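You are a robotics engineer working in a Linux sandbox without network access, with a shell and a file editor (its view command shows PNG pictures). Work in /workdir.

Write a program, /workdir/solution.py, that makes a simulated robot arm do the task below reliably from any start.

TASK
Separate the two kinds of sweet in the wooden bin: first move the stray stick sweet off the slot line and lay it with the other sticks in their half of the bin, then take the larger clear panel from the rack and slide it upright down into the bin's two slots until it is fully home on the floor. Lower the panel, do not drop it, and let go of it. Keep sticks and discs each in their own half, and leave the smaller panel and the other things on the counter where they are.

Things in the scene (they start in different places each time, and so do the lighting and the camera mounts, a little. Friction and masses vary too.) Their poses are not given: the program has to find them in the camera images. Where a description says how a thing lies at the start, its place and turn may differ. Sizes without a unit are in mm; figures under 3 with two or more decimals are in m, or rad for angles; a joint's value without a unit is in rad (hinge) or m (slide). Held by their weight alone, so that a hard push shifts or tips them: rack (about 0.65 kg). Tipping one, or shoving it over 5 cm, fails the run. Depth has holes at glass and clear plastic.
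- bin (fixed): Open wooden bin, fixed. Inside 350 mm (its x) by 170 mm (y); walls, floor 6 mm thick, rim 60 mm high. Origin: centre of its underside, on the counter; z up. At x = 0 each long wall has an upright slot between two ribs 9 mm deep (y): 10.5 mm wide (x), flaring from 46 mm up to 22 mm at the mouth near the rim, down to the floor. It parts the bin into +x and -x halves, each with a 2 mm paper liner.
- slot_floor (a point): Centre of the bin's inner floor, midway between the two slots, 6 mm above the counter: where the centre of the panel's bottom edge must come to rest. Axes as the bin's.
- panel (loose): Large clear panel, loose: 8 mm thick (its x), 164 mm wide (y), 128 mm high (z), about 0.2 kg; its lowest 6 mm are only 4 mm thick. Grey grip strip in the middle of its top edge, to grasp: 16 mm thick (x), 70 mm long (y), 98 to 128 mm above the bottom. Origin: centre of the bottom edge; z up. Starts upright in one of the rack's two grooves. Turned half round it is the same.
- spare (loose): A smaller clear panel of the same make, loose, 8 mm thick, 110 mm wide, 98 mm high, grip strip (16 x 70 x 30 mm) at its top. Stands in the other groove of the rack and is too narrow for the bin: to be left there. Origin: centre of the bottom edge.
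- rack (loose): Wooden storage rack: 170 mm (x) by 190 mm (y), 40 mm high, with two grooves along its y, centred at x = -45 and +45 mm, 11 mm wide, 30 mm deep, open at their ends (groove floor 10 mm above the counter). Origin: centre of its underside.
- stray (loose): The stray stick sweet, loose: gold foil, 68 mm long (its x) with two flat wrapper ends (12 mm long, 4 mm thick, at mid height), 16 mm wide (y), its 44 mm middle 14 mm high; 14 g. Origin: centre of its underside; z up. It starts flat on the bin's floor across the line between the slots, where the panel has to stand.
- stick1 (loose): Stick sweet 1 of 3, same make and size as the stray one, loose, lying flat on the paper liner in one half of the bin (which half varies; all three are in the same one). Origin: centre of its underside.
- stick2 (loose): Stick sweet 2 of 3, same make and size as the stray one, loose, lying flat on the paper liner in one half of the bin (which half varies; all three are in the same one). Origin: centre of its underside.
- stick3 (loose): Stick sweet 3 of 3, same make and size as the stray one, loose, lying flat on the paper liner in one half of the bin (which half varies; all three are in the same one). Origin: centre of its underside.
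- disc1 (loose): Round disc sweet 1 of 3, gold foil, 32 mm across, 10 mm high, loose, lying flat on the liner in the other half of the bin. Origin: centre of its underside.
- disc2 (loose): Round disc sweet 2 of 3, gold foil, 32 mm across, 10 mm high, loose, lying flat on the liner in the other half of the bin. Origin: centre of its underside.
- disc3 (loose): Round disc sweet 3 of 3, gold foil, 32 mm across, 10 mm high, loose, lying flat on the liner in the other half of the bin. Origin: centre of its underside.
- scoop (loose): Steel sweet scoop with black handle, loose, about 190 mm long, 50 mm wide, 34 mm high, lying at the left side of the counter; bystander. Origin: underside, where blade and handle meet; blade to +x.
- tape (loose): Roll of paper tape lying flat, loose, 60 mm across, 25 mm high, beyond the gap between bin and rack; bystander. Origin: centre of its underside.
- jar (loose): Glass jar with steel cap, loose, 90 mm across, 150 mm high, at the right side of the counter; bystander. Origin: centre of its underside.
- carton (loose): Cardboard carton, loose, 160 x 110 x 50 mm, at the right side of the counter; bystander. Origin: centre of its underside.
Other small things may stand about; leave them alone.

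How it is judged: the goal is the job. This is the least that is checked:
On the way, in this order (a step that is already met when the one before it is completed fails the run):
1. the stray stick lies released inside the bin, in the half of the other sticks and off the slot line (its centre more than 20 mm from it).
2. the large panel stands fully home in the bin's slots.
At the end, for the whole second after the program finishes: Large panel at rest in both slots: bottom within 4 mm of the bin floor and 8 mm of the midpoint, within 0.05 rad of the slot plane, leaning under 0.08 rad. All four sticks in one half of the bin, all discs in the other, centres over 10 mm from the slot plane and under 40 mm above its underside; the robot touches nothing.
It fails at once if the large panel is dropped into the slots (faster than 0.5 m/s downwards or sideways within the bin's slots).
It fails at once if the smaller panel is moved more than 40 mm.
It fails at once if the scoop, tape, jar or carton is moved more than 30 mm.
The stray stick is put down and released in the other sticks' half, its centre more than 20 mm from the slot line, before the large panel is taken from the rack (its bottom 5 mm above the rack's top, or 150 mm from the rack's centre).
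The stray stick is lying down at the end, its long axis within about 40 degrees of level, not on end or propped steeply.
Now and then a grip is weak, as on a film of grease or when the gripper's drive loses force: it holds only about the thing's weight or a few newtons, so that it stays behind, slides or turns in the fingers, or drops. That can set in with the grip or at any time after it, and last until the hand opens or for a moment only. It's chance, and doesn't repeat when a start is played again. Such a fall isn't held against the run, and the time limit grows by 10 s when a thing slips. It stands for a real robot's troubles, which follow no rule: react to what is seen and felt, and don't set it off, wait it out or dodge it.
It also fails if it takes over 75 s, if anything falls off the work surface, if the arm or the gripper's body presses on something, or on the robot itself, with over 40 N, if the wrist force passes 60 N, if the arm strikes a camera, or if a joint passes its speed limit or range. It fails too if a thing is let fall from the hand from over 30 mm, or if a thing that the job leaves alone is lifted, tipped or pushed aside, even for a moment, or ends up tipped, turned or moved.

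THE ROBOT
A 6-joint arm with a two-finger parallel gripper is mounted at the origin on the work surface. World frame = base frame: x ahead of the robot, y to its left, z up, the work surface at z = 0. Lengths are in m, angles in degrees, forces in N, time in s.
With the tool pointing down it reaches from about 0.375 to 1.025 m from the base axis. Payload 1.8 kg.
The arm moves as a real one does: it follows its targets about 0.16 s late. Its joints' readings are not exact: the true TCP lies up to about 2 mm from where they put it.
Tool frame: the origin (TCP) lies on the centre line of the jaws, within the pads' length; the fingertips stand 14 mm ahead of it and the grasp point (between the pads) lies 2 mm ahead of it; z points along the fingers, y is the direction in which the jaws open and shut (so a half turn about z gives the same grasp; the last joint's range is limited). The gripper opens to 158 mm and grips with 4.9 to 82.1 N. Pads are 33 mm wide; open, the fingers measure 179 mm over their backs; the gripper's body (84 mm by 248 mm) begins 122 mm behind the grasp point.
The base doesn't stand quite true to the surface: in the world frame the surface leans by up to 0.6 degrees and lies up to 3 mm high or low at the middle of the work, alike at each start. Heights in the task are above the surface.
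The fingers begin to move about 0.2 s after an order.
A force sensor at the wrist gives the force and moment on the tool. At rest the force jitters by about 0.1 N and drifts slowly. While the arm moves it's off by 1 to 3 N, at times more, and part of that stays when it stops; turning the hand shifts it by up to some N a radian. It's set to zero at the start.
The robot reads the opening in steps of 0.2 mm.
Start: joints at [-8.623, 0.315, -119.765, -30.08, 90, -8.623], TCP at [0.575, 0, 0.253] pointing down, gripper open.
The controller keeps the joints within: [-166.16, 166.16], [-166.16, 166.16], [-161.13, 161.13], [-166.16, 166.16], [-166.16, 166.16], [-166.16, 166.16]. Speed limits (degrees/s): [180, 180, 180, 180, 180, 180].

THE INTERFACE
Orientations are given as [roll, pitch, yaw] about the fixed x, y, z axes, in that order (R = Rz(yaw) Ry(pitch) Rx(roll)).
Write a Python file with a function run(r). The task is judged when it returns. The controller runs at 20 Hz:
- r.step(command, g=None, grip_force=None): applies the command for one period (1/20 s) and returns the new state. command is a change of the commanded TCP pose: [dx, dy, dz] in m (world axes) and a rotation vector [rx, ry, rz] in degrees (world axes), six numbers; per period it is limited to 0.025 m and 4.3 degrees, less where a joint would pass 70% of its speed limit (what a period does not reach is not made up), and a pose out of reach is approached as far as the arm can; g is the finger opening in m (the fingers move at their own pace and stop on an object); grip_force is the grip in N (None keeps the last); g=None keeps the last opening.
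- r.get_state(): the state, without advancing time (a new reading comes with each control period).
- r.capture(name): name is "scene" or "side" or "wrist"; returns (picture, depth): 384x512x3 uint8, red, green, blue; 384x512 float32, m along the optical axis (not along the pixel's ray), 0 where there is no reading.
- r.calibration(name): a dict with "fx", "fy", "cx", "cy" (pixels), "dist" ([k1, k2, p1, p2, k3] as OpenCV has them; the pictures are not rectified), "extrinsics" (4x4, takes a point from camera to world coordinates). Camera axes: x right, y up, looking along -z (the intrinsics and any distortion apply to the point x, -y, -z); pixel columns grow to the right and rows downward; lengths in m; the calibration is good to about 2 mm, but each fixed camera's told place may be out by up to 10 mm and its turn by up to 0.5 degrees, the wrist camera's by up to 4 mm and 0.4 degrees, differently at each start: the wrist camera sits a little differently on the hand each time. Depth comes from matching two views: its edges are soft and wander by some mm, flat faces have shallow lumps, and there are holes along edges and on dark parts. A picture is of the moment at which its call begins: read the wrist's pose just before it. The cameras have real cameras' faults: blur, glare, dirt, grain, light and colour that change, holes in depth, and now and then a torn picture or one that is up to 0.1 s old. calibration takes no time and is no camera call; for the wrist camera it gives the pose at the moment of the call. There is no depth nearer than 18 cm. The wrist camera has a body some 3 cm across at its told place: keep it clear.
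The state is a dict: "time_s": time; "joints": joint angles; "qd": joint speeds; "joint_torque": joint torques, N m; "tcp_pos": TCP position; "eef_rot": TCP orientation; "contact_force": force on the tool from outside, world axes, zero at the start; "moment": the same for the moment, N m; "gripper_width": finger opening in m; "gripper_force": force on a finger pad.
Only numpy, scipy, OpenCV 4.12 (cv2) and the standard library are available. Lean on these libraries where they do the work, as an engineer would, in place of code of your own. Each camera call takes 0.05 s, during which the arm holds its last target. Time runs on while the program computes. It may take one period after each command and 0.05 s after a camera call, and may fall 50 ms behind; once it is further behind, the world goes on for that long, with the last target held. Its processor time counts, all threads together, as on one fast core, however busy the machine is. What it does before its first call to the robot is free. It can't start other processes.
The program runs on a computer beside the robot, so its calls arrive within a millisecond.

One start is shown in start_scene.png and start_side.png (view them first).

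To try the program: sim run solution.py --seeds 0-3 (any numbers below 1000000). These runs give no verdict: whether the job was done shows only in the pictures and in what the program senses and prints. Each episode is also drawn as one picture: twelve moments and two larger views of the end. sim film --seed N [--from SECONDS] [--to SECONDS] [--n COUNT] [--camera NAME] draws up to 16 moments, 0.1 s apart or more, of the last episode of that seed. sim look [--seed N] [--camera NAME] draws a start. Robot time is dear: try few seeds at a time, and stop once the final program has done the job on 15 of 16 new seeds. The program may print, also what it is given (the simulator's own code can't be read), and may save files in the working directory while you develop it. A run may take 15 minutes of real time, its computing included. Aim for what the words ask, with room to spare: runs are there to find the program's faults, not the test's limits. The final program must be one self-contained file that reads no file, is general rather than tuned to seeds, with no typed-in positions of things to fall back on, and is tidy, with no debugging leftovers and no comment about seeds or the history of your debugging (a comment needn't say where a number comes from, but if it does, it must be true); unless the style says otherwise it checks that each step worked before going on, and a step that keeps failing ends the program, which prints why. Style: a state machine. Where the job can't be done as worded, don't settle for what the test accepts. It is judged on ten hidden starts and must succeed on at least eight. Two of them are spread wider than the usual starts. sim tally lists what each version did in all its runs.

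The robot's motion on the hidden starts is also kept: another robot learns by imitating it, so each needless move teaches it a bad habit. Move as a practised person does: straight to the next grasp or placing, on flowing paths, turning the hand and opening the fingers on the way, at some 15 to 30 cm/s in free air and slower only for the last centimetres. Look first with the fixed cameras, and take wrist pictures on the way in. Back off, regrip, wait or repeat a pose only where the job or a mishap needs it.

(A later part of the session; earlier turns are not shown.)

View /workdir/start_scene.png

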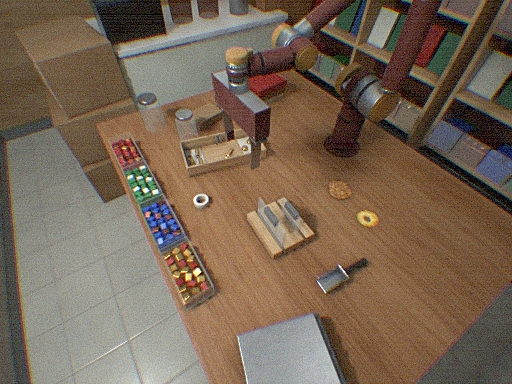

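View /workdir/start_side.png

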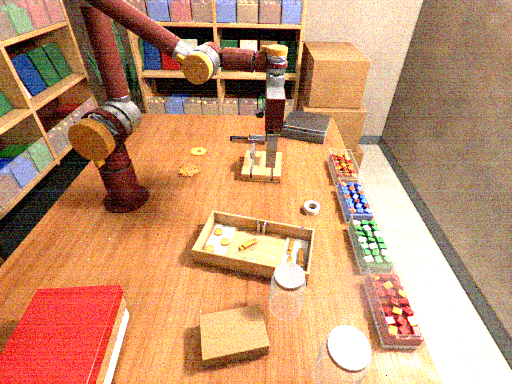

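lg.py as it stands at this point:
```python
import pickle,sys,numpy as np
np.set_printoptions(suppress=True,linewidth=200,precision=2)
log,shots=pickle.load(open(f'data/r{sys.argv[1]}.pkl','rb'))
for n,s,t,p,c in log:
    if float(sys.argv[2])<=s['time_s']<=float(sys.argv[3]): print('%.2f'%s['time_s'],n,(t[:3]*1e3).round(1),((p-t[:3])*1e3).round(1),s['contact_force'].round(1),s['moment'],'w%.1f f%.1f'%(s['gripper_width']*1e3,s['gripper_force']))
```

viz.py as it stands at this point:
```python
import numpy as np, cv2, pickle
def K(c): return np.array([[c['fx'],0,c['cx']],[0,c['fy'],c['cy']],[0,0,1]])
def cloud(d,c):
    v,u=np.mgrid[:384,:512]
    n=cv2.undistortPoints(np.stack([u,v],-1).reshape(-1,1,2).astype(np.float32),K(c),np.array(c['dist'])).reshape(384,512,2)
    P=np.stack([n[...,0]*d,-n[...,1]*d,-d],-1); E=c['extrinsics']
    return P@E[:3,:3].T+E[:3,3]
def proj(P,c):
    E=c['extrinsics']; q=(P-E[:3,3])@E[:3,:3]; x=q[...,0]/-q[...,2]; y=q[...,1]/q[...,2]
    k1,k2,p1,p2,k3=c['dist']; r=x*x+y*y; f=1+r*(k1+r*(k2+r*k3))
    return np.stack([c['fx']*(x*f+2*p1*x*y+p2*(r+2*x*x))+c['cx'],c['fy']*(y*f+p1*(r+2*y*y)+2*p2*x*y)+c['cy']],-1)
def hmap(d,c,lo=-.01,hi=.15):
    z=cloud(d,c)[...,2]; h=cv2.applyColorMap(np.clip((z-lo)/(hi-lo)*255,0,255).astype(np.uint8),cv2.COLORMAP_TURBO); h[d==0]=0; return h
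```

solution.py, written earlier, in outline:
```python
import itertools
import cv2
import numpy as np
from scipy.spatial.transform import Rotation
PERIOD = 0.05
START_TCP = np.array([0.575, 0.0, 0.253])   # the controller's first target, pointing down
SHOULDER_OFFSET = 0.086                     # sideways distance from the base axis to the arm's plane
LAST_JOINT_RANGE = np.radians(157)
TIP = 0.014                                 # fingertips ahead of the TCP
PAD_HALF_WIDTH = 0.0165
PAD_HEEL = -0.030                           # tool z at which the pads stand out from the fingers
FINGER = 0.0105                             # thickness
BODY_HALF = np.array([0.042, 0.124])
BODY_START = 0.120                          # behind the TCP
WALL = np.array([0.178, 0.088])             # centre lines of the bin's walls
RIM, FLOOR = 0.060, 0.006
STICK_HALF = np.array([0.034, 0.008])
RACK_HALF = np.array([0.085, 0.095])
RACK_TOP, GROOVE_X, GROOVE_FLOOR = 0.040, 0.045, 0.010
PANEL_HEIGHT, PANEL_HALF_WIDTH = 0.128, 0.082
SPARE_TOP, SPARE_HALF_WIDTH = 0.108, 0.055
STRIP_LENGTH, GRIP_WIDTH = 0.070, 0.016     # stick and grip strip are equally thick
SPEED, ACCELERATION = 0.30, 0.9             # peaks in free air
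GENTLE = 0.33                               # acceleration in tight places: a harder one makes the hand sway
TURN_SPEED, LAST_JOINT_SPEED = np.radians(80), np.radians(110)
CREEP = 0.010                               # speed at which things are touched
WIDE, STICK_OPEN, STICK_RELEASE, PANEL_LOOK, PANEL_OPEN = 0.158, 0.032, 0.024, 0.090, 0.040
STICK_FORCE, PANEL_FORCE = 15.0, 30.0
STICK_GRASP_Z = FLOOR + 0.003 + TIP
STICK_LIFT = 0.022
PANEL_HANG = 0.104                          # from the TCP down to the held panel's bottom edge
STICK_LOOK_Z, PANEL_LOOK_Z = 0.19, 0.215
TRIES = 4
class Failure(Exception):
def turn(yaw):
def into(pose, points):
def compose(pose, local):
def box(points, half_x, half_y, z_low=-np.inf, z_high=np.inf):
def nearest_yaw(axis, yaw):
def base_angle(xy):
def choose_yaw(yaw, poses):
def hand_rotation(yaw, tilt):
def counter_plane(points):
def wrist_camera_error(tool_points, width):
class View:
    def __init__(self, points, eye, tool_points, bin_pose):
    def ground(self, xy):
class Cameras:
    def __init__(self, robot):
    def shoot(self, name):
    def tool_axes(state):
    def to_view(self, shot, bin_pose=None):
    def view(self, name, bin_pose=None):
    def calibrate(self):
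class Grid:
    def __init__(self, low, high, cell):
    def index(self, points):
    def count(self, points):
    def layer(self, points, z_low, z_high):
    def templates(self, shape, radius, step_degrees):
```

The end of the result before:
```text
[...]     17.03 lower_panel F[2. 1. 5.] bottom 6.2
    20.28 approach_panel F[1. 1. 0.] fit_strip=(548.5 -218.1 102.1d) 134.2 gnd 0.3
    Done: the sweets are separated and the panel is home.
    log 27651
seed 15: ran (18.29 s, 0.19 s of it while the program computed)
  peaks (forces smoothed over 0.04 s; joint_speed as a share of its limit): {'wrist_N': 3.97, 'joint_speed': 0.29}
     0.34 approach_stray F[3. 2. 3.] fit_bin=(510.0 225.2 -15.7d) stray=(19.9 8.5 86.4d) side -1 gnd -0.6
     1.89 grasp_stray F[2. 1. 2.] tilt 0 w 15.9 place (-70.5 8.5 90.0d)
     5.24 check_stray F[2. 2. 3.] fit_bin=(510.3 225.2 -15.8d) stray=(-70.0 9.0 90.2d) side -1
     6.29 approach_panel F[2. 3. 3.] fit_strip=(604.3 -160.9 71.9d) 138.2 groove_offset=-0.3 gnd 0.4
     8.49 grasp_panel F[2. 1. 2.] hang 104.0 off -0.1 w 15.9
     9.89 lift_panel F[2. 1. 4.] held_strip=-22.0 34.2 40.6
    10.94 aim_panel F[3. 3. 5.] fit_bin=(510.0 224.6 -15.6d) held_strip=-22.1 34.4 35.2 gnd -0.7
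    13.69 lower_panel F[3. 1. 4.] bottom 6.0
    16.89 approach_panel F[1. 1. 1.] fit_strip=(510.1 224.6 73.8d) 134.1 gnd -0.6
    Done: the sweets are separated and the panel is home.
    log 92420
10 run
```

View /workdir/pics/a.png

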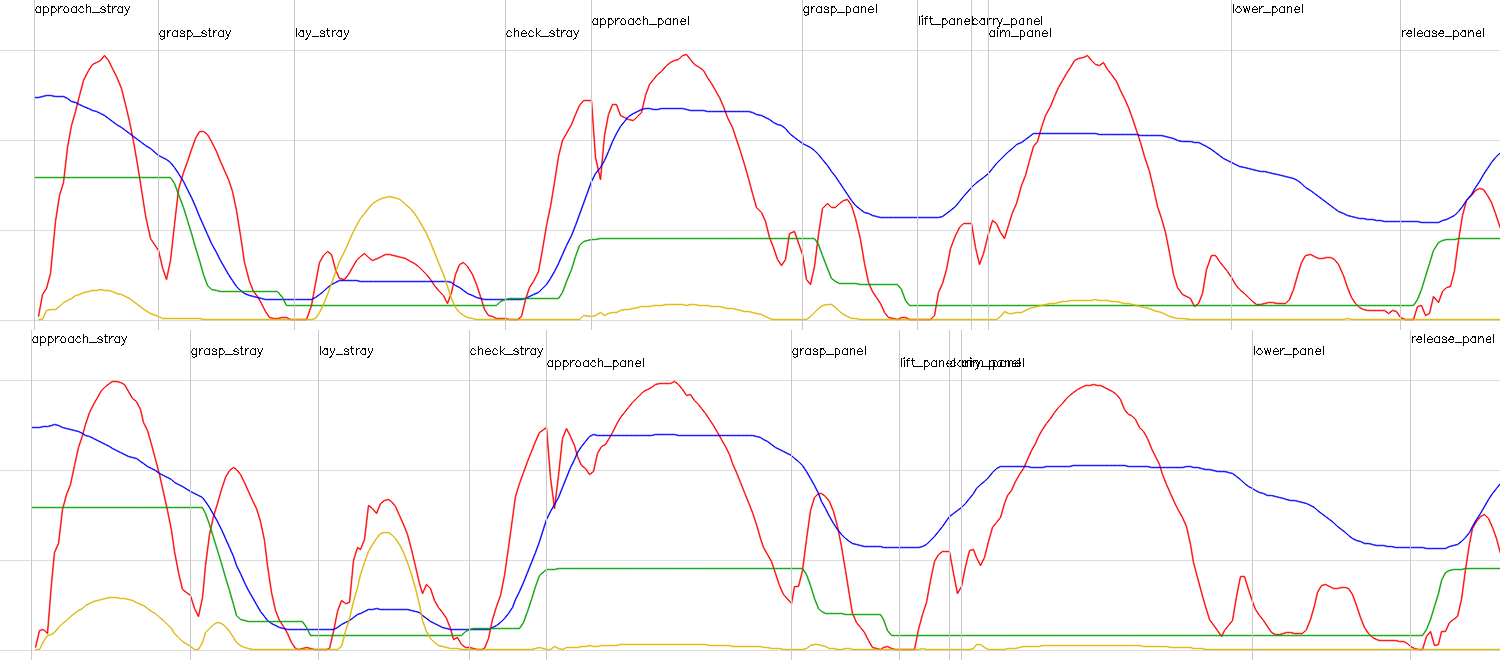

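```bash
cd /workdir; python3 lg.py 1561 2.8 3.7; echo; python3 lg.py 90465 3.3 4.2; echo;  python3 lg.py 27651 3.1 4; echo; python3 lg.py 77795 10.3 12.6; echo; python3 lg.py 92420 9.7 10.9; python3 lg.py 21685 12.4 15.6 | awk 'NR%2'
```

```text
2.80 grasp_stray [551.8 148.9  22.2] [0.8 0.4 1.7] [-0.   0.2 -0.6] [-0.   -0.    0.01] w32.0 f0.0
2.85 grasp_stray [551.8 148.9  22.2] [0.6 0.5 0.8] [-0.2 -0.1 -0.3] [-0.01  0.03  0.01] w32.0 f0.0
2.90 grasp_stray [551.8 148.9  22.2] [0.5 0.5 0.4] [ 0.1 -0.3 -0.3] [0.   0.03 0.01] w32.0 f0.0
2.95 grasp_stray [551.8 148.9  22.2] [0.5 0.5 0.3] [ 0.1 -0.2 -0.1] [-0.01  0.02  0.01] w32.0 f0.0
3.00 grasp_stray [551.8 148.9  22.2] [0.6 0.5 0.3] [ 0.  -0.1  0. ] [ 0.03  0.02 -0.01] w32.0 f0.0
3.05 grasp_stray [551.8 148.9  22.2] [0.5 0.5 0.2] [ 0.  -0.1 -0.2] [-0.01 -0.    0.  ] w32.0 f0.0
3.10 grasp_stray [551.8 148.9  22.2] [0.4 0.4 0.1] [-0.  -0.4  0.1] [ 0.    0.01 -0.  ] w25.4 f0.0
3.15 grasp_stray [551.8 148.9  22.2] [0.3 0.4 0. ] [-0.4 -0.4  0.9] [-0.02  0.06 -0.01] w15.9 f15.8
3.20 grasp_stray [551.8 148.9  22.2] [0.4 0.4 0. ] [-0.2 -0.4  1. ] [-0.02  0.06  0.02] w15.9 f15.0
3.25 lay_stray [551.8 148.9  22.8] [ 0.4  0.4 -0.6] [-0.3 -0.3  1.2] [-0.03  0.1  -0.01] w15.9 f15.0
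3.30 lay_stray [551.8 148.9  24.5] [ 0.4  0.4 -2.3] [-0.2 -0.3  0.9] [-0.01  0.04  0.01] w15.9 f15.0
3.35 lay_stray [551.8 148.9  26.9] [ 0.4  0.4 -4.8] [ 0.2 -0.3  0.3] [-0.01 -0.02  0.01] w15.9 f3.6
3.40 lay_stray [551.8 148.9  29.9] [ 0.2  0.4 -7.8] [ 0.4 -0.2 -0.4] [-0.02 -0.03  0.01] w15.9 f0.7
3.45 lay_stray [551.1 149.   33.2] [  0.4   0.1 -10.5] [ 0.3 -0.5 -1.5] [-0.01  0.03  0.01] w15.9 f0.4
3.50 lay_stray [549.  149.5  36.5] [  2.1  -0.4 -11.7] [-0.6 -0.6 -1.3] [-0.02  0.02  0.01] w15.9 f0.4
3.55 lay_stray [545.7 150.1  39.4] [  5.3  -0.8 -11.4] [ 0.7  0.4 -1.5] [ 0.04 -0.06 -0.01] w15.9 f0.4
3.60 lay_stray [541.5 151.   41.9] [  8.8  -1.9 -10.1] [ 0.7 -0.6 -0.5] [-0.01 -0.05  0.  ] w15.6 f0.0
3.65 lay_stray [536.6 152.1  43.6] [12.2 -3.1 -8.1] [ 1.4 -0.3  0.2] [ 0.   -0.05  0.  ] w8.2 f0.0
3.70 lost_stray [531.  153.3  44.2] [15.1 -4.4 -5.6] [-0.1 -0.7  2.2] [-0.07 -0.07  0.  ] w2.9 f0.0

3.32 grasp_stray [ 508.8 -115.6   22.3] [ 0.3 -2.   0.3] [ 0.   0.2 -0.3] [-0.01  0.03  0.  ] w32.0 f0.0
3.37 grasp_stray [ 508.8 -115.6   22.3] [ 0.3 -2.   0.2] [ 0.3  0.2 -0.2] [-0.03  0.02 -0.02] w32.0 f0.0
3.42 grasp_stray [ 508.8 -115.6   22.3] [ 0.3 -2.   0.2] [ 0.1 -0.3 -0.4] [-0.05  0.03 -0.02] w32.0 f0.0
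3.47 grasp_stray [ 508.8 -115.6   22.3] [ 0.4 -1.5  0.2] [0.5 0.6 0.2] [ 0.01  0.01 -0.01] w32.0 f0.0
3.52 grasp_stray [ 508.8 -115.6   22.3] [ 0.3 -1.2  0.1] [ 0.   0.5 -0.2] [ 0.01  0.02 -0.02] w25.4 f0.0
3.57 grasp_stray [ 508.8 -115.6   22.3] [ 0.3 -1.  -0. ] [0.3 0.1 0.4] [-0.03  0.04 -0.01] w15.9 f15.8
3.62 grasp_stray [ 508.8 -115.6   22.3] [ 0.3 -0.8 -0. ] [0.4 0.1 0.4] [-0.03  0.02 -0.03] w15.9 f15.0
3.67 lay_stray [ 508.8 -115.6   22.9] [ 0.4 -0.6 -0.6] [0.6 0.2 0.7] [-0.03  0.05 -0.04] w15.9 f15.0
3.72 lay_stray [ 508.8 -115.6   24.6] [ 0.4 -0.5 -2.3] [0.2 0.1 0.4] [-0.05  0.02 -0.01] w15.9 f15.0
3.77 lay_stray [ 508.8 -115.6   27.1] [ 0.4 -0.4 -4.8] [0.3 0.3 0.7] [-0.05  0.01  0.  ] w15.9 f4.8
3.82 lay_stray [ 508.8 -115.6   30.1] [ 0.3 -0.2 -7.8] [ 0.5  0.2 -0.5] [ 0.   -0.   -0.01] w15.9 f1.2
3.87 lay_stray [ 509.8 -115.8   33.3] [ -1.3   0.1 -10.2] [-0.4  0.1 -1.8] [-0.02  0.07 -0.01] w15.9 f0.9
3.92 lay_stray [ 512.6 -116.2   36.6] [ -4.3   0.7 -11.3] [-0.2 -0.2 -0.4] [-0.02 -0.01 -0.01] w15.9 f0.9
3.97 lay_stray [ 517.  -116.8   39.6] [ -9.    1.8 -11.8] [ 0.2 -0.2  0.4] [ 0.    0.   -0.01] w15.9 f0.9
4.02 lay_stray [ 522.7 -117.6   42. ] [-15.2   3.3 -12.2] [-1.9 -0.1 -1.3] [ 0.01  0.22 -0.02] w15.9 f0.9
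4.07 lay_stray [ 529.5 -118.6   43.7] [-19.5   4.3 -11.1] [-2.2 -0.1 -2. ] [ 0.06  0.21 -0.02] w15.0 f0.0
4.12 lay_stray [ 537.2 -119.7   44.3] [-21.8   4.1  -8. ] [ 0.2 -0.2 -0.3] [-0.01  0.08 -0.  ] w5.9 f0.0
4.17 lost_stray [ 545.7 -121.    44.3] [-23.6   4.2  -5. ] [ 1.5  1.2 -1.1] [-0.02  0.02  0.  ] w2.0 f0.0

3.13 grasp_stray [ 550.2 -220.6   23.3] [ 0.5 -0.1  0.4] [ 0.1  0.  -0.3] [-0.    0.03  0.  ] w32.0 f0.0
3.18 grasp_stray [ 550.2 -220.6   23.3] [ 0.6 -0.1  0.2] [ 0.2  0.2 -0.3] [ 0.01  0.02 -0.01] w32.0 f0.0
3.23 grasp_stray [ 550.2 -220.6   23.3] [ 0.6 -0.2  0.2] [ 0.  -0.  -0.1] [-0.   -0.   -0.01] w32.0 f0.0
3.28 grasp_stray [ 550.2 -220.6   23.3] [ 0.6 -0.2  0.2] [ 0.2 -0.   0.1] [-0.01  0.02 -0.01] w32.0 f0.0
3.33 grasp_stray [ 550.2 -220.6   23.3] [ 0.5 -0.2  0.1] [ 0.  -0.1  0.2] [ 0.03  0.02 -0.  ] w25.4 f0.0
3.38 grasp_stray [ 550.2 -220.6   23.3] [ 0.4 -0.2  0. ] [-0.2  0.4  0.8] [0.02 0.08 0.  ] w15.9 f15.7
3.43 grasp_stray [ 550.2 -220.6   23.3] [ 0.4 -0.2  0. ] [-0.1  0.2  0.8] [ 0.02  0.06 -0.01] w15.9 f15.0
3.48 lay_stray [ 550.2 -220.6   23.9] [ 0.4 -0.2 -0.6] [-0.1  0.1  1. ] [ 0.03  0.08 -0.01] w15.9 f15.0
3.53 lay_stray [ 550.2 -220.6   25.6] [ 0.4 -0.2 -2.3] [ 0.3 -0.2  0.5] [-0.03 -0.01 -0.01] w15.9 f15.0
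3.58 lay_stray [ 550.2 -220.6   28. ] [ 0.4 -0.2 -4.8] [ 0.3 -0.1  0.3] [-0.01 -0.03 -0.  ] w15.9 f2.7
3.63 lay_stray [ 550.2 -220.6   31. ] [ 0.3 -0.1 -7.8] [-0.1  0.  -0.6] [-0.01 -0.   -0.  ] w15.9 f0.5
3.68 lay_stray [ 550.5 -220.5   34.3] [ -0.5  -0.  -10.6] [ 0.1  0.3 -1.7] [-0.    0.   -0.01] w15.9 f0.4
3.73 lay_stray [ 551.5 -220.3   37.5] [ -1.9  -0.1 -11.9] [ 0.2 -0.5 -1.2] [ 0.    0.04 -0.01] w15.9 f0.3
3.78 lay_stray [ 553.  -220.    40.5] [ -3.4  -0.2 -11.9] [ 1.3  0.  -0.7] [-0.01 -0.04 -0.02] w15.9 f0.3
3.83 lay_stray [ 555.  -219.6   43. ] [ -5.9  -0.5 -11.5] [ 1.3  0.1 -0.8] [-0.01  0.01 -0.  ] w15.9 f0.3
3.88 lay_stray [ 557.5 -219.    44.7] [ -8.9  -0.8 -10.7] [-0.4  0.6 -0.9] [ 0.02  0.11 -0.02] w15.6 f0.0
3.93 lay_stray [ 560.4 -218.4   45.3] [-10.9  -1.7  -8.6] [ 0.1  1.2 -0.5] [0.05 0.06 0.  ] w8.8 f0.0
3.98 lost_stray [ 563.7 -217.7   45.3] [-12.2  -3.6  -5.9] [-0.5  0.2  1.7] [-0.05  0.07 -0.01] w3.0 f0.0

10.32 grasp_panel [552.  -81.2 114.6] [ 0.3 -0.3  0.1] [ 0.  -0.7  0.1] [-0.02  0.03  0.01] w39.9 f0.0
10.37 grasp_panel [552.  -81.2 114.6] [ 0.4 -0.3  0.1] [-0.  -0.5  0. ] [-0.02  0.02  0.01] w39.9 f0.0
10.42 grasp_panel [552.  -81.2 114.6] [ 0.4 -0.3  0.1] [-0.  -0.6  0.2] [-0.03  0.02  0.  ] w39.9 f0.0
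10.47 grasp_panel [552.  -81.2 114.6] [ 0.4 -0.3  0. ] [ 0.1 -0.5  0.2] [-0.05 -0.    0.01] w33.5 f0.0
10.52 grasp_panel [552.  -81.2 114.6] [ 0.3 -0.3 -0.1] [ 0.3 -0.4  0.1] [-0.02  0.03  0.03] w21.5 f0.0
10.57 grasp_panel [552.  -81.2 114.6] [ 0.2 -0.3 -0.1] [ 0.  -0.8  0.9] [-0.    0.09  0.02] w15.9 f30.0
10.62 grasp_panel [552.  -81.2 114.6] [ 0.2 -0.3 -0.1] [ 0.1 -0.6  1. ] [-0.05  0.1   0.01] w15.9 f30.0
10.67 lift_panel [552.  -81.2 114.9] [ 0.2 -0.3 -0.5] [-0.1 -0.6  1.1] [-0.01  0.14  0.02] w15.9 f30.0
10.72 lift_panel [552.  -81.2 116.1] [ 0.2 -0.3 -1.6] [-0.1 -0.6  1. ] [-0.03  0.11  0.04] w15.9 f30.0
10.77 lift_panel [552.  -81.2 117.8] [ 0.2 -0.3 -3.5] [-0.8 -0.5  1.5] [-0.02  0.26  0.  ] w15.9 f20.1
10.82 lift_panel [552.  -81.2 120.2] [ 0.2 -0.3 -5.9] [-0.5 -0.4  1.4] [-0.01  0.28  0.03] w15.9 f17.9
10.87 lift_panel [552.  -81.2 123.2] [ 0.  -0.4 -8.8] [ 0.8 -0.9 -0.1] [-0.14 -0.03  0.02] w15.9 f17.7
10.92 lift_panel [552.  -81.2 126.6] [ -1.3   0.  -12. ] [ 0.4 -0.8 -1.8] [-0.06 -0.12  0.01] w15.9 f17.7
10.97 lift_panel [552.  -81.2 130.5] [ -2.7   1.1 -14.6] [ 1.2 -0.6 -2.5] [ 0.07 -0.52 -0.11] w15.9 f17.7
11.02 lift_panel [552.  -81.2 134.7] [ -3.    1.5 -15.9] [ 1.1  0.7 -2.2] [ 0.16 -0.56 -0.01] w15.9 f17.7
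11.07 lift_panel [552.  -81.2 139.3] [ -2.6   0.8 -16.2] [-0.1  0.3 -1.6] [ 0.06 -0.27  0.  ] w15.9 f17.7
11.12 lift_panel [552.  -81.2 144. ] [ -2.3   0.3 -16.4] [ 0.3 -1.1 -2. ] [-0.1  -0.05  0.02] w15.9 f30.0
11.17 lift_panel [552.  -81.2 149. ] [ -2.2   0.4 -16.8] [ 1.6 -0.6 -2.5] [-0.02  0.05  0.03] w15.9 f30.0
11.27 lift_panel [552.  -81.2 154.1] [ -0.9  -0.1 -11.5] [-0.6 -1.7 -1.5] [-0.06  0.07  0.01] w15.9 f30.0
11.32 lift_panel [552.  -81.2 156.3] [ 0.2 -0.3 -9.5] [ 0.8 -0.5 -1.3] [-0.   -0.16  0.01] w15.9 f30.0
11.37 lift_panel [552.  -81.2 158.6] [-0.2 -0.5 -8.6] [-0.  -1.1 -3. ] [-0.08  0.04  0.02] w15.9 f30.0
11.42 lift_panel [552.  -81.2 160.7] [-0.5 -0.2 -8. ] [-0.3  0.2 -2.5] [-0.04  0.05  0.01] w15.9 f30.0
11.47 lift_panel [552.  -81.2 162.4] [-0.5 -0.1 -7.1] [-0.5 -0.4 -1.1] [0.02 0.02 0.01] w15.9 f30.0
11.52 lift_panel [552.  -81.2 163.5] [-0.4 -0.4 -5.8] [ 0.4 -0.6 -1.3] [-0.08  0.02  0.02] w15.9 f30.0
11.57 lift_panel [552.  -81.2 163.9] [-0.2 -0.4 -4.1] [ 0.1 -0.8 -1.7] [-0.05  0.01  0.  ] w15.9 f30.0
11.62 lower_panel [552.  -81.2 163.2] [-0.1 -0.3 -1.7] [ 0.2 -0.3 -1.2] [-0. -0.  0.] w15.9 f30.0
11.67 lower_panel [552.  -81.2 162.3] [ 0.1 -0.5  0.2] [ 0.6 -0.9 -1.6] [-0.06  0.02 -0.  ] w15.9 f30.0
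11.72 lower_panel [552.  -81.2 161.4] [ 0.2 -0.5  1.4] [ 0.6 -0.6 -1.5] [-0.04  0.   -0.01] w15.9 f30.0
11.77 lower_panel [552.  -81.2 160.5] [-0.1 -0.4  1.8] [ 0.8 -0.5 -2.2] [-0.01  0.01  0.01] w15.9 f30.0
11.82 lower_panel [552.  -81.2 159.6] [-0.4 -0.4  2.5] [-0.2 -0.7 -2.8] [-0.03  0.11  0.03] w15.9 f30.0
11.87 lower_panel [552.  -81.2 158.7] [ 0.  -0.4  3.8] [ 1.  -0.4 -2. ] [-0.02 -0.03  0.03] w15.9 f30.0
11.92 lower_panel [552.  -81.2 157.8] [ 0.2 -0.5  4.8] [ 0.2 -0.8 -1.4] [-0.04  0.06  0.02] w15.9 f30.0
11.97 lower_panel [552.  -81.2 156.9] [ 0.5 -0.5  4.9] [-0.1 -0.9 -2.1] [0.01 0.03 0.01] w15.9 f30.0
12.02 lower_panel [552.  -81.2 156. ] [ 1.  -0.8  5. ] [-0.5 -0.7 -2.3] [-0.04  0.07  0.01] w15.9 f30.0
12.07 lower_panel [552.  -81.2 155.1] [ 1.8 -1.   5.4] [ 0.  -1.  -1.6] [-0.06 -0.02  0.01] w15.9 f30.0
12.12 lower_panel [552.  -81.2 154.2] [ 1.9 -1.   5.2] [ 0.2 -0.7 -1.2] [-0.05 -0.02  0.01] w15.9 f30.0
12.17 lower_panel [552.  -81.2 153.3] [ 1.3 -0.8  4.3] [ 0.6 -0.1 -1.8] [-0.01  0.03  0.  ] w15.9 f30.0
12.22 lower_panel [552.  -81.2 152.4] [ 0.6 -0.7  3.4] [ 0.1 -0.4 -2.1] [-0.03  0.07  0.03] w15.9 f30.0
12.27 lower_panel [552.  -81.2 150.7] [ 0.3 -0.5  3.6] [-0.2 -0.8 -2.2] [-0.02  0.05  0.01] w15.9 f30.0
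12.32 lower_panel [552.  -81.2 148.3] [ 0.3 -0.4  4.9] [ 0.5 -0.5 -1.9] [-0.02  0.04  0.01] w15.9 f30.0
12.37 lower_panel [552.  -81.2 145.2] [ 0.5 -0.6  6.8] [ 0.7 -1.1 -1.2] [-0.03  0.03  0.01] w15.9 f30.0
12.42 lower_panel [552.  -81.2 141.7] [ 1.2 -0.7  9.1] [-5.3  1.8 13.4] [ 0.59  1.95 -0.01] w15.9 f30.0
12.47 lower_panel [552.  -81.2 151.3] [ 3.4 -1.  -0.4] [-6.3  3.4 19.9] [ 0.99  2.84 -0.06] w15.9 f30.2

9.74 grasp_panel [ 604.3 -160.9  114.6] [ 0.4 -0.1  0.1] [-0.4 -0.2  0.2] [0.02 0.02 0.02] w33.5 f0.0
9.79 grasp_panel [ 604.3 -160.9  114.6] [ 0.3 -0.  -0. ] [-0.2 -0.3  0.3] [ 0.01  0.02 -0.  ] w21.5 f0.0
9.84 grasp_panel [ 604.3 -160.9  114.6] [ 0.3 -0.  -0. ] [-0.6  0.1  0.4] [0.05 0.1  0.  ] w15.9 f30.0
9.89 grasp_panel [ 604.3 -160.9  114.6] [ 0.3 -0.  -0. ] [-0.5 -0.1  0.7] [0.05 0.11 0.02] w15.9 f30.0
9.94 lift_panel [ 604.3 -160.9  115. ] [ 0.3 -0.  -0.4] [-0.5 -0.   1.1] [ 0.08  0.13 -0.01] w15.9 f30.0
9.99 lift_panel [ 604.3 -160.9  116.2] [ 0.3 -0.  -1.6] [-0.5  0.2  1.3] [0.1  0.12 0.02] w15.9 f30.0
10.04 lift_panel [ 604.3 -160.9  118. ] [ 0.4 -0.1 -3.4] [ 0.5 -0.1  0.3] [-0.01 -0.18  0.01] w15.9 f10.2
10.09 lift_panel [ 604.3 -160.9  120.5] [ 0.4 -0.1 -5.9] [0.1 0.1 0.6] [ 0.01 -0.15  0.02] w15.9 f6.4
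10.14 lift_panel [ 604.3 -160.9  123.6] [ 0.3 -0.  -9. ] [ 0.4 -0.5 -0. ] [-0.06 -0.22  0.02] w15.9 f6.1
10.19 lift_panel [ 604.3 -160.9  127.3] [ -0.7   0.2 -12.5] [ 0.8 -1.2 -1.3] [-0.07 -0.26  0.  ] w16.1 f6.0
10.24 lift_panel [ 604.3 -160.9  131.5] [ -2.3   0.8 -15.4] [ 0.3 -1.1 -1. ] [-0.18 -0.44 -0.01] w16.3 f6.0
10.29 lift_panel [ 604.3 -160.9  136.1] [ -3.    1.4 -17.4] [-0.5  0.2 -3.3] [ 0.02 -0.09  0.03] w15.9 f29.9
10.34 lift_panel [ 604.3 -160.9  141.1] [ -3.5   1.5 -18.9] [-0.9  0.  -4. ] [ 0.01 -0.18  0.03] w15.9 f29.9
10.39 lift_panel [ 604.3 -160.9  146.5] [ -3.3   1.1 -19.4] [-1.8  0.1 -3.2] [-0.03  0.06  0.  ] w15.9 f29.8
10.44 lift_panel [ 604.3 -160.9  152.1] [ -2.5   0.9 -19.3] [-0.5 -0.3 -2.1] [ 0.01 -0.    0.01] w15.9 f29.8
10.54 carry_panel [ 604.3 -160.9  158.1] [ -0.6   0.  -12.9] [-1.2 -0.2 -1. ] [-0.02  0.04  0.  ] w15.9 f29.8
10.59 carry_panel [ 604.3 -160.9  164.2] [  0.4  -0.3 -14.2] [ 0.6  0.6 -0.3] [-0.02 -0.16 -0.01] w15.9 f29.8
10.64 carry_panel [ 604.3 -160.9  170.5] [ -0.4  -0.2 -17. ] [-0.1  0.4 -3.4] [-0.02 -0.02  0.01] w15.9 f29.8
10.69 carry_panel [ 604.3 -160.9  176.9] [ -1.5   0.3 -19.4] [-0.2 -0.  -4. ] [ 0.03  0.08 -0.  ] w15.9 f29.8
10.74 carry_panel [ 604.3 -160.9  183.3] [ -1.5   0.5 -20.4] [-0.5 -0.2 -3.7] [0.05 0.04 0.  ] w15.9 f29.8
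10.79 carry_panel [ 604.3 -160.9  189.7] [ -1.    0.1 -20. ] [ 0.2 -0.2 -2.6] [ 0.02 -0.    0.02] w15.9 f29.8
10.84 carry_panel [ 604.3 -160.9  196.1] [ -0.4  -0.3 -19.4] [ 0.8 -0.2 -0.7] [-0.03 -0.04  0.01] w15.9 f29.8
10.89 carry_panel [ 604.3 -160.9  202.4] [ -0.2  -0.4 -19.1] [ 0.8 -0.3 -3. ] [-0.   -0.01  0.01] w15.9 f29.8
12.41 aim_panel [534.2 309.9 174.3] [ -1.    0.  -15.8] [ 0.  -0.6 -3.2] [-0.06  0.06  0.01] w15.9 f30.0
12.51 aim_panel [533.7 306.4 183.7] [ -0.3   3.9 -15.1] [ 0.1  0.  -2.1] [ 0.02 -0.02  0.01] w15.9 f30.0
12.61 aim_panel [532.7 299.4 191.8] [  0.3  10.6 -12.6] [ 0.2 -0.  -2.2] [ 0.06 -0.05  0.  ] w15.9 f30.0
12.71 aim_panel [531.3 289.3 198.2] [ -0.3  16.9 -10.5] [-0.3  2.5 -2.5] [0.12 0.11 0.01] w15.9 f30.0
12.81 aim_panel [529.4 276.4 202.5] [ 3.1 21.4 -5.3] [ 0.2  0.8 -1.7] [ 0.11 -0.03 -0.02] w15.9 f30.0
12.91 aim_panel [527.2 260.8 204. ] [ 5.5 24.6 -0. ] [ 1.9  1.4 -1.3] [ 0.09 -0.06 -0.  ] w15.9 f30.0
13.01 aim_panel [524.6 242.8 204. ] [ 4.3 26.4  0. ] [-0.   1.  -2.2] [0.03 0.07 0.01] w15.9 f30.0
13.11 aim_panel [521.7 222.5 204. ] [ 4.2 28.6 -0.2] [-0.8  0.2 -2.6] [0.06 0.01 0.01] w15.9 f30.0
13.21 aim_panel [518.6 200.4 204. ] [ 4.2 31.2 -0.5] [-1.7  1.1 -2.8] [ 0.07  0.02 -0.01] w15.9 f30.0
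13.31 aim_panel [515.2 176.5 204. ] [ 4.2 33.7 -0.6] [-1.7 -1.3 -2. ] [ 0.05  0.01 -0.  ] w15.9 f30.0
13.41 aim_panel [511.5 151.2 204. ] [ 4.3 36.  -0.7] [-0.4 -0.7 -1.4] [0.04 0.02 0.  ] w15.9 f30.0
13.51 aim_panel [507.8 124.6 204. ] [ 4.5 38.  -0.6] [ 0.8  1.1 -3.9] [0.04 0.01 0.01] w15.9 f30.0
13.61 aim_panel [503.8  97.  204. ] [ 4.9 39.8 -0.4] [-1.2 -0.9 -5.2] [0.03 0.01 0.02] w15.9 f20.1
13.71 aim_panel [499.8  68.7 204. ] [ 5.5 41.2 -0. ] [-1.2  0.1 -2.7] [ 0.05  0.03 -0.01] w15.9 f30.0
13.81 aim_panel [495.7  39.8 204. ] [ 6.1 42.2  0.4] [-1.8 -1.9 -1.3] [ 0.03  0.02 -0.01] w15.9 f30.0
13.91 aim_panel [491.5  10.7 204. ] [ 6.8 42.8  0.9] [ 0.9 -0.5 -2.9] [ 0.01  0.01 -0.  ] w15.9 f30.0
14.01 aim_panel [487.3 -18.6 204. ] [ 6.9 43.   1.1] [-2.1 -0.1 -1.3] [0.   0.05 0.01] w15.9 f30.0
14.11 aim_panel [483.2 -47.6 204. ] [ 6.8 43.   1. ] [-2.9  1.2 -2.3] [-0.    0.02  0.01] w15.9 f30.0
14.21 aim_panel [479.1 -76.2 204. ] [ 6.8 42.5  1.1] [-1.8 -0.5 -2.5] [0.   0.05 0.02] w15.9 f30.0
14.31 aim_panel [ 475.1 -104.2  204. ] [ 6.6 41.8  1.1] [ 1.1  0.9 -2.5] [-0.01  0.04  0.01] w15.9 f30.0
14.41 aim_panel [ 471.2 -131.3  204. ] [ 6.1 40.7  1.1] [ 0.7 -0.2 -1.8] [-0.01 -0.04 -0.  ] w15.9 f30.0
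14.51 aim_panel [ 467.5 -157.3  204. ] [ 4.  40.   0.7] [-1.2  0.9 -2.1] [-0.01  0.05  0.  ] w15.9 f30.0
14.61 aim_panel [ 464.  -181.9  204. ] [ 2.3 39.1 -0.2] [-0.8 -2.  -2.5] [-0.    0.04  0.01] w15.9 f30.0
14.71 aim_panel [ 460.7 -205.   204. ] [ 1.8 37.2 -0.1] [-1.   0.1 -1.8] [-0.01  0.01  0.01] w15.9 f30.0
14.81 aim_panel [ 457.7 -226.2  204. ] [ 0.8 34.9 -0.5] [ 0.1 -0.7 -1.6] [-0.05  0.04 -0.01] w15.9 f30.0
14.91 aim_panel [ 455.  -245.3  204. ] [ 0.  32.4 -0.8] [-0.7 -1.4 -2.8] [-0.05  0.02  0.02] w15.9 f30.0
15.01 aim_panel [ 452.5 -262.2  204. ] [-0.8 29.5 -1.1] [-1.3 -1.7 -2.8] [-0.06  0.04 -0.01] w15.9 f30.0
15.11 aim_panel [ 450.5 -276.5  204. ] [-1.5 26.1 -1.3] [ 0.3  0.3 -1. ] [-0.07  0.02 -0.  ] w15.9 f30.0
15.21 aim_panel [ 448.9 -288.   204. ] [-1.6 21.8 -1.1] [-2.1  0.2 -2.2] [-0.02  0.1   0.01] w15.9 f30.0
15.31 aim_panel [ 447.6 -296.6  203.5] [-0.6 16.1  0.1] [-1.2 -1.2 -2.1] [-0.1   0.03 -0.01] w15.9 f30.0
15.41 aim_panel [ 446.9 -301.9  202.1] [-0.  10.7  1.2] [ 0.3  0.6 -2.4] [-0.07  0.01 -0.01] w15.9 f30.0
15.51 aim_panel [ 446.6 -303.7  200.1] [-0.3  5.5  1.8] [ 0.4 -0.6 -2.4] [-0.07  0.02  0.  ] w15.9 f30.0
```

```bash
cd /workdir; cat > off.py <<'E'
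import pickle,glob,sys
from solution import *
np.set_printoptions(suppress=True,linewidth=200,precision=2)
class Fake:
    def __init__(s,shots): s.shots=shots; s.k=0
    def get_state(s): return s.shots[min(s.k,len(s.shots)-1)][4]
    def calibration(s,n): return s.shots[s.k][3]
    def capture(s,n): s.k+=1; return s.shots[s.k-1][1:3]
if __name__=='__main__':
  for f in sorted(glob.glob('data/r*.pkl')):
    log,shots=pickle.load(open(f,'rb')); F=Fake(shots); j=Job(F); j.survey()
    def state_at(t): return [l[0] for l in log if l[1]['time_s']<=t+1e-6][-1]
    out=[];sl=[]
    for k in range(3,len(shots)):
        n=state_at(shots[k][4]['time_s']); F.k=k; v=j.look()
        if n in('approach_panel','lift_panel') :
            p=into(j.spare,v.points); p=p[box(p,.06,.03,.104,.112)]
            if len(p)>100: out.append(np.median(p[:,1])*1e3)
        if n in('lift_panel','aim_panel'):
            p=v.tool_points; p=p[box(p-[.0245,0,0],.0065,.005,-.04,.02)]; p=p[abs(p[:,2]-np.median(p[:,2]))<.002]; sl.append(np.degrees(np.polyfit(p[:,0],p[:,2],1)[0]))
    L=[l for l in log if l[0] in('lift_panel',)]; e=np.array([l[3][:2]-l[2][:2] for l in L]); a=base_angle(L[0][2]); e=e@turn(a)*1e3
    print(f[6:-4],np.array(out),np.array(sl),'r %.2f'%np.hypot(*L[0][2][:2]),e[3:,0].round(1))
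E
python3 off.py
```

```text
1044 [ 4.94 11.  ] [ 0.66 -1.79] r 0.52 [ 0.3 -0.  -1.6 -2.9 -3.6 -3.4 -2.8 -2.1 -1.5]
1561 [-1.36 -1.98] [-0.58  1.21] r 0.59 [ 0.3  0.2 -1.1 -2.9 -4.1 -3.8 -2.7 -1.6]
21685 [0.17 5.06] [-0.13  0.36] r 0.62 [ 0.3  0.3 -0.9 -2.4 -3.4 -3.5 -2.9 -2.3 -1.6]
21888 [-4.38 -0.56] [-0.05  0.57] r 0.66 [ 0.3  0.3 -0.6 -2.4 -3.4 -3.4 -3.  -2.3 -1.5]
27651 [4.21 9.3 ] [ 0.5  -0.32] r 0.53 [ 0.3  0.1 -1.3 -2.6 -3.3 -3.1 -2.7 -2.2]
30930 [-3.53 -4.12] [0.04 0.21] r 0.54 [ 0.3  0.1 -1.4 -2.8 -3.7 -3.6 -2.9 -2. ]
4208 [-2.48  3.49] [ 0.46 -1.26] r 0.54 [ 0.3  0.1 -1.4 -2.5 -3.2 -3.  -2.7 -2.2 -1.5]
45400 [5.97 9.9 ] [-0.67  0.5 ] r 0.46 [ 0.3 -0.3 -1.9 -3.1 -3.4 -3.1 -2.7 -2. ]
57431 [-7.55 -4.53] [-0.81 -0.3 ] r 0.67 [ 0.4  0.4 -0.3 -2.2 -3.4 -3.7 -3.1 -2.2 -1.3]
62088 [-4.03  0.14] [ 0.52 -1.47] r 0.53 [ 0.4  0.2 -1.3 -2.7 -3.5 -3.2 -2.6 -1.8]
73430 [3.22 7.68] [-1.03 -0.09] r 0.53 [ 0.3  0.1 -1.4 -2.7 -3.4 -3.3 -2.8 -2.1 -1.4]
77795 [1.48 1.83] [-0.32] r 0.56 [ 0.3  0.1 -1.3 -2.9 -3.3 -2.7 -2.3 -2.3 -0.8  0.3 -0.  -0.4 -0.4 -0.3 -0.1]
82944 [5.78 8.18] [-0.29 -0.07] r 0.65 [ 0.3  0.3 -0.6 -2.4 -3.4 -3.6 -2.8 -2.  -1.4]
89791 [1.64 8.18] [-0.18 -0.13] r 0.53 [ 0.3  0.1 -1.5 -2.9 -3.9 -3.6 -2.9 -2.  -1.3]
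90465 [-0.89  1.2 ] [-0.29 -1.68] r 0.72 [ 0.3  0.3 -0.3 -2.2 -3.2 -3.6 -3.  -2.2 -1.4]
92420 [-6.48 -4.7 ] [ 1.07 -1.19] r 0.63 [ 0.4  0.3 -0.8 -2.4 -3.3 -3.8 -3.5 -2.7]
```

```bash
cd /workdir; cat > off2.py <<'E'
from off import *
import viz
for f in sorted(glob.glob('data/r*.pkl')):
    log,shots=pickle.load(open(f,'rb')); F=Fake(shots); j=Job(F); j.survey()
    def state_at(t): return [l[0] for l in log if l[1]['time_s']<=t+1e-6][-1]
    ks=[k for k in range(3,len(shots)) if state_at(shots[k][4]['time_s'])=='lift_panel'][0]
    out=[]
    for k in(ks-1,ks):
        F.k=k; v=j.look(); p=into(j.strip,v.points); r=p[box(p,.12,.15,.037,.043)&(abs(p[:,0])>.02)]
        b=fit_bin(v,j.bin); t=p[(p[:,2]>.022)&(p[:,2]<.028)]; tp=into(j.strip,np.array([.8,-.0,0])); t=t[np.linalg.norm(t[:,:2]-tp[:2],axis=1)<.08]
        out.append((np.percentile(r[:,1],[.5,99.5])*1e3, (into(j.strip,b[:2])[1]*1e3 if b is not None else np.nan), np.percentile(t[:,1],[2,98]).mean()*1e3 if len(t)>100 else np.nan))
    print(f[6:-4],'rack',out[1][0]-out[0][0],'bin %.1f tape %.1f'%(out[1][1]-out[0][1],out[1][2]-out[0][2]))
E
python3 off2.py
```

```text
1044 rack [ 2.57 -0.56] bin nan tape nan
1561 rack [-0.95  1.31] bin 1.2 tape 1.5
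21685 rack [1.31 2.69] bin nan tape nan
21888 rack [1.57 2.83] bin nan tape nan
27651 rack [1.18 2.25] bin nan tape -0.3
30930 rack [11.02  3.9 ] bin -0.0 tape nan
4208 rack [1.73 1.11] bin nan tape nan
45400 rack [2.29 3.19] bin nan tape nan
57431 rack [8.47 2.14] bin nan tape nan
62088 rack [1.52 3.06] bin nan tape nan
73430 rack [2.18 3.71] bin nan tape nan
77795 rack [2.71 0.95] bin nan tape 0.8
82944 rack [1.79 1.78] bin nan tape nan
89791 rack [3.13 0.24] bin nan tape 0.8
90465 rack [7.1  1.81] bin nan tape 0.4
92420 rack [1.56 2.89] bin -2.7 tape 0.2
```

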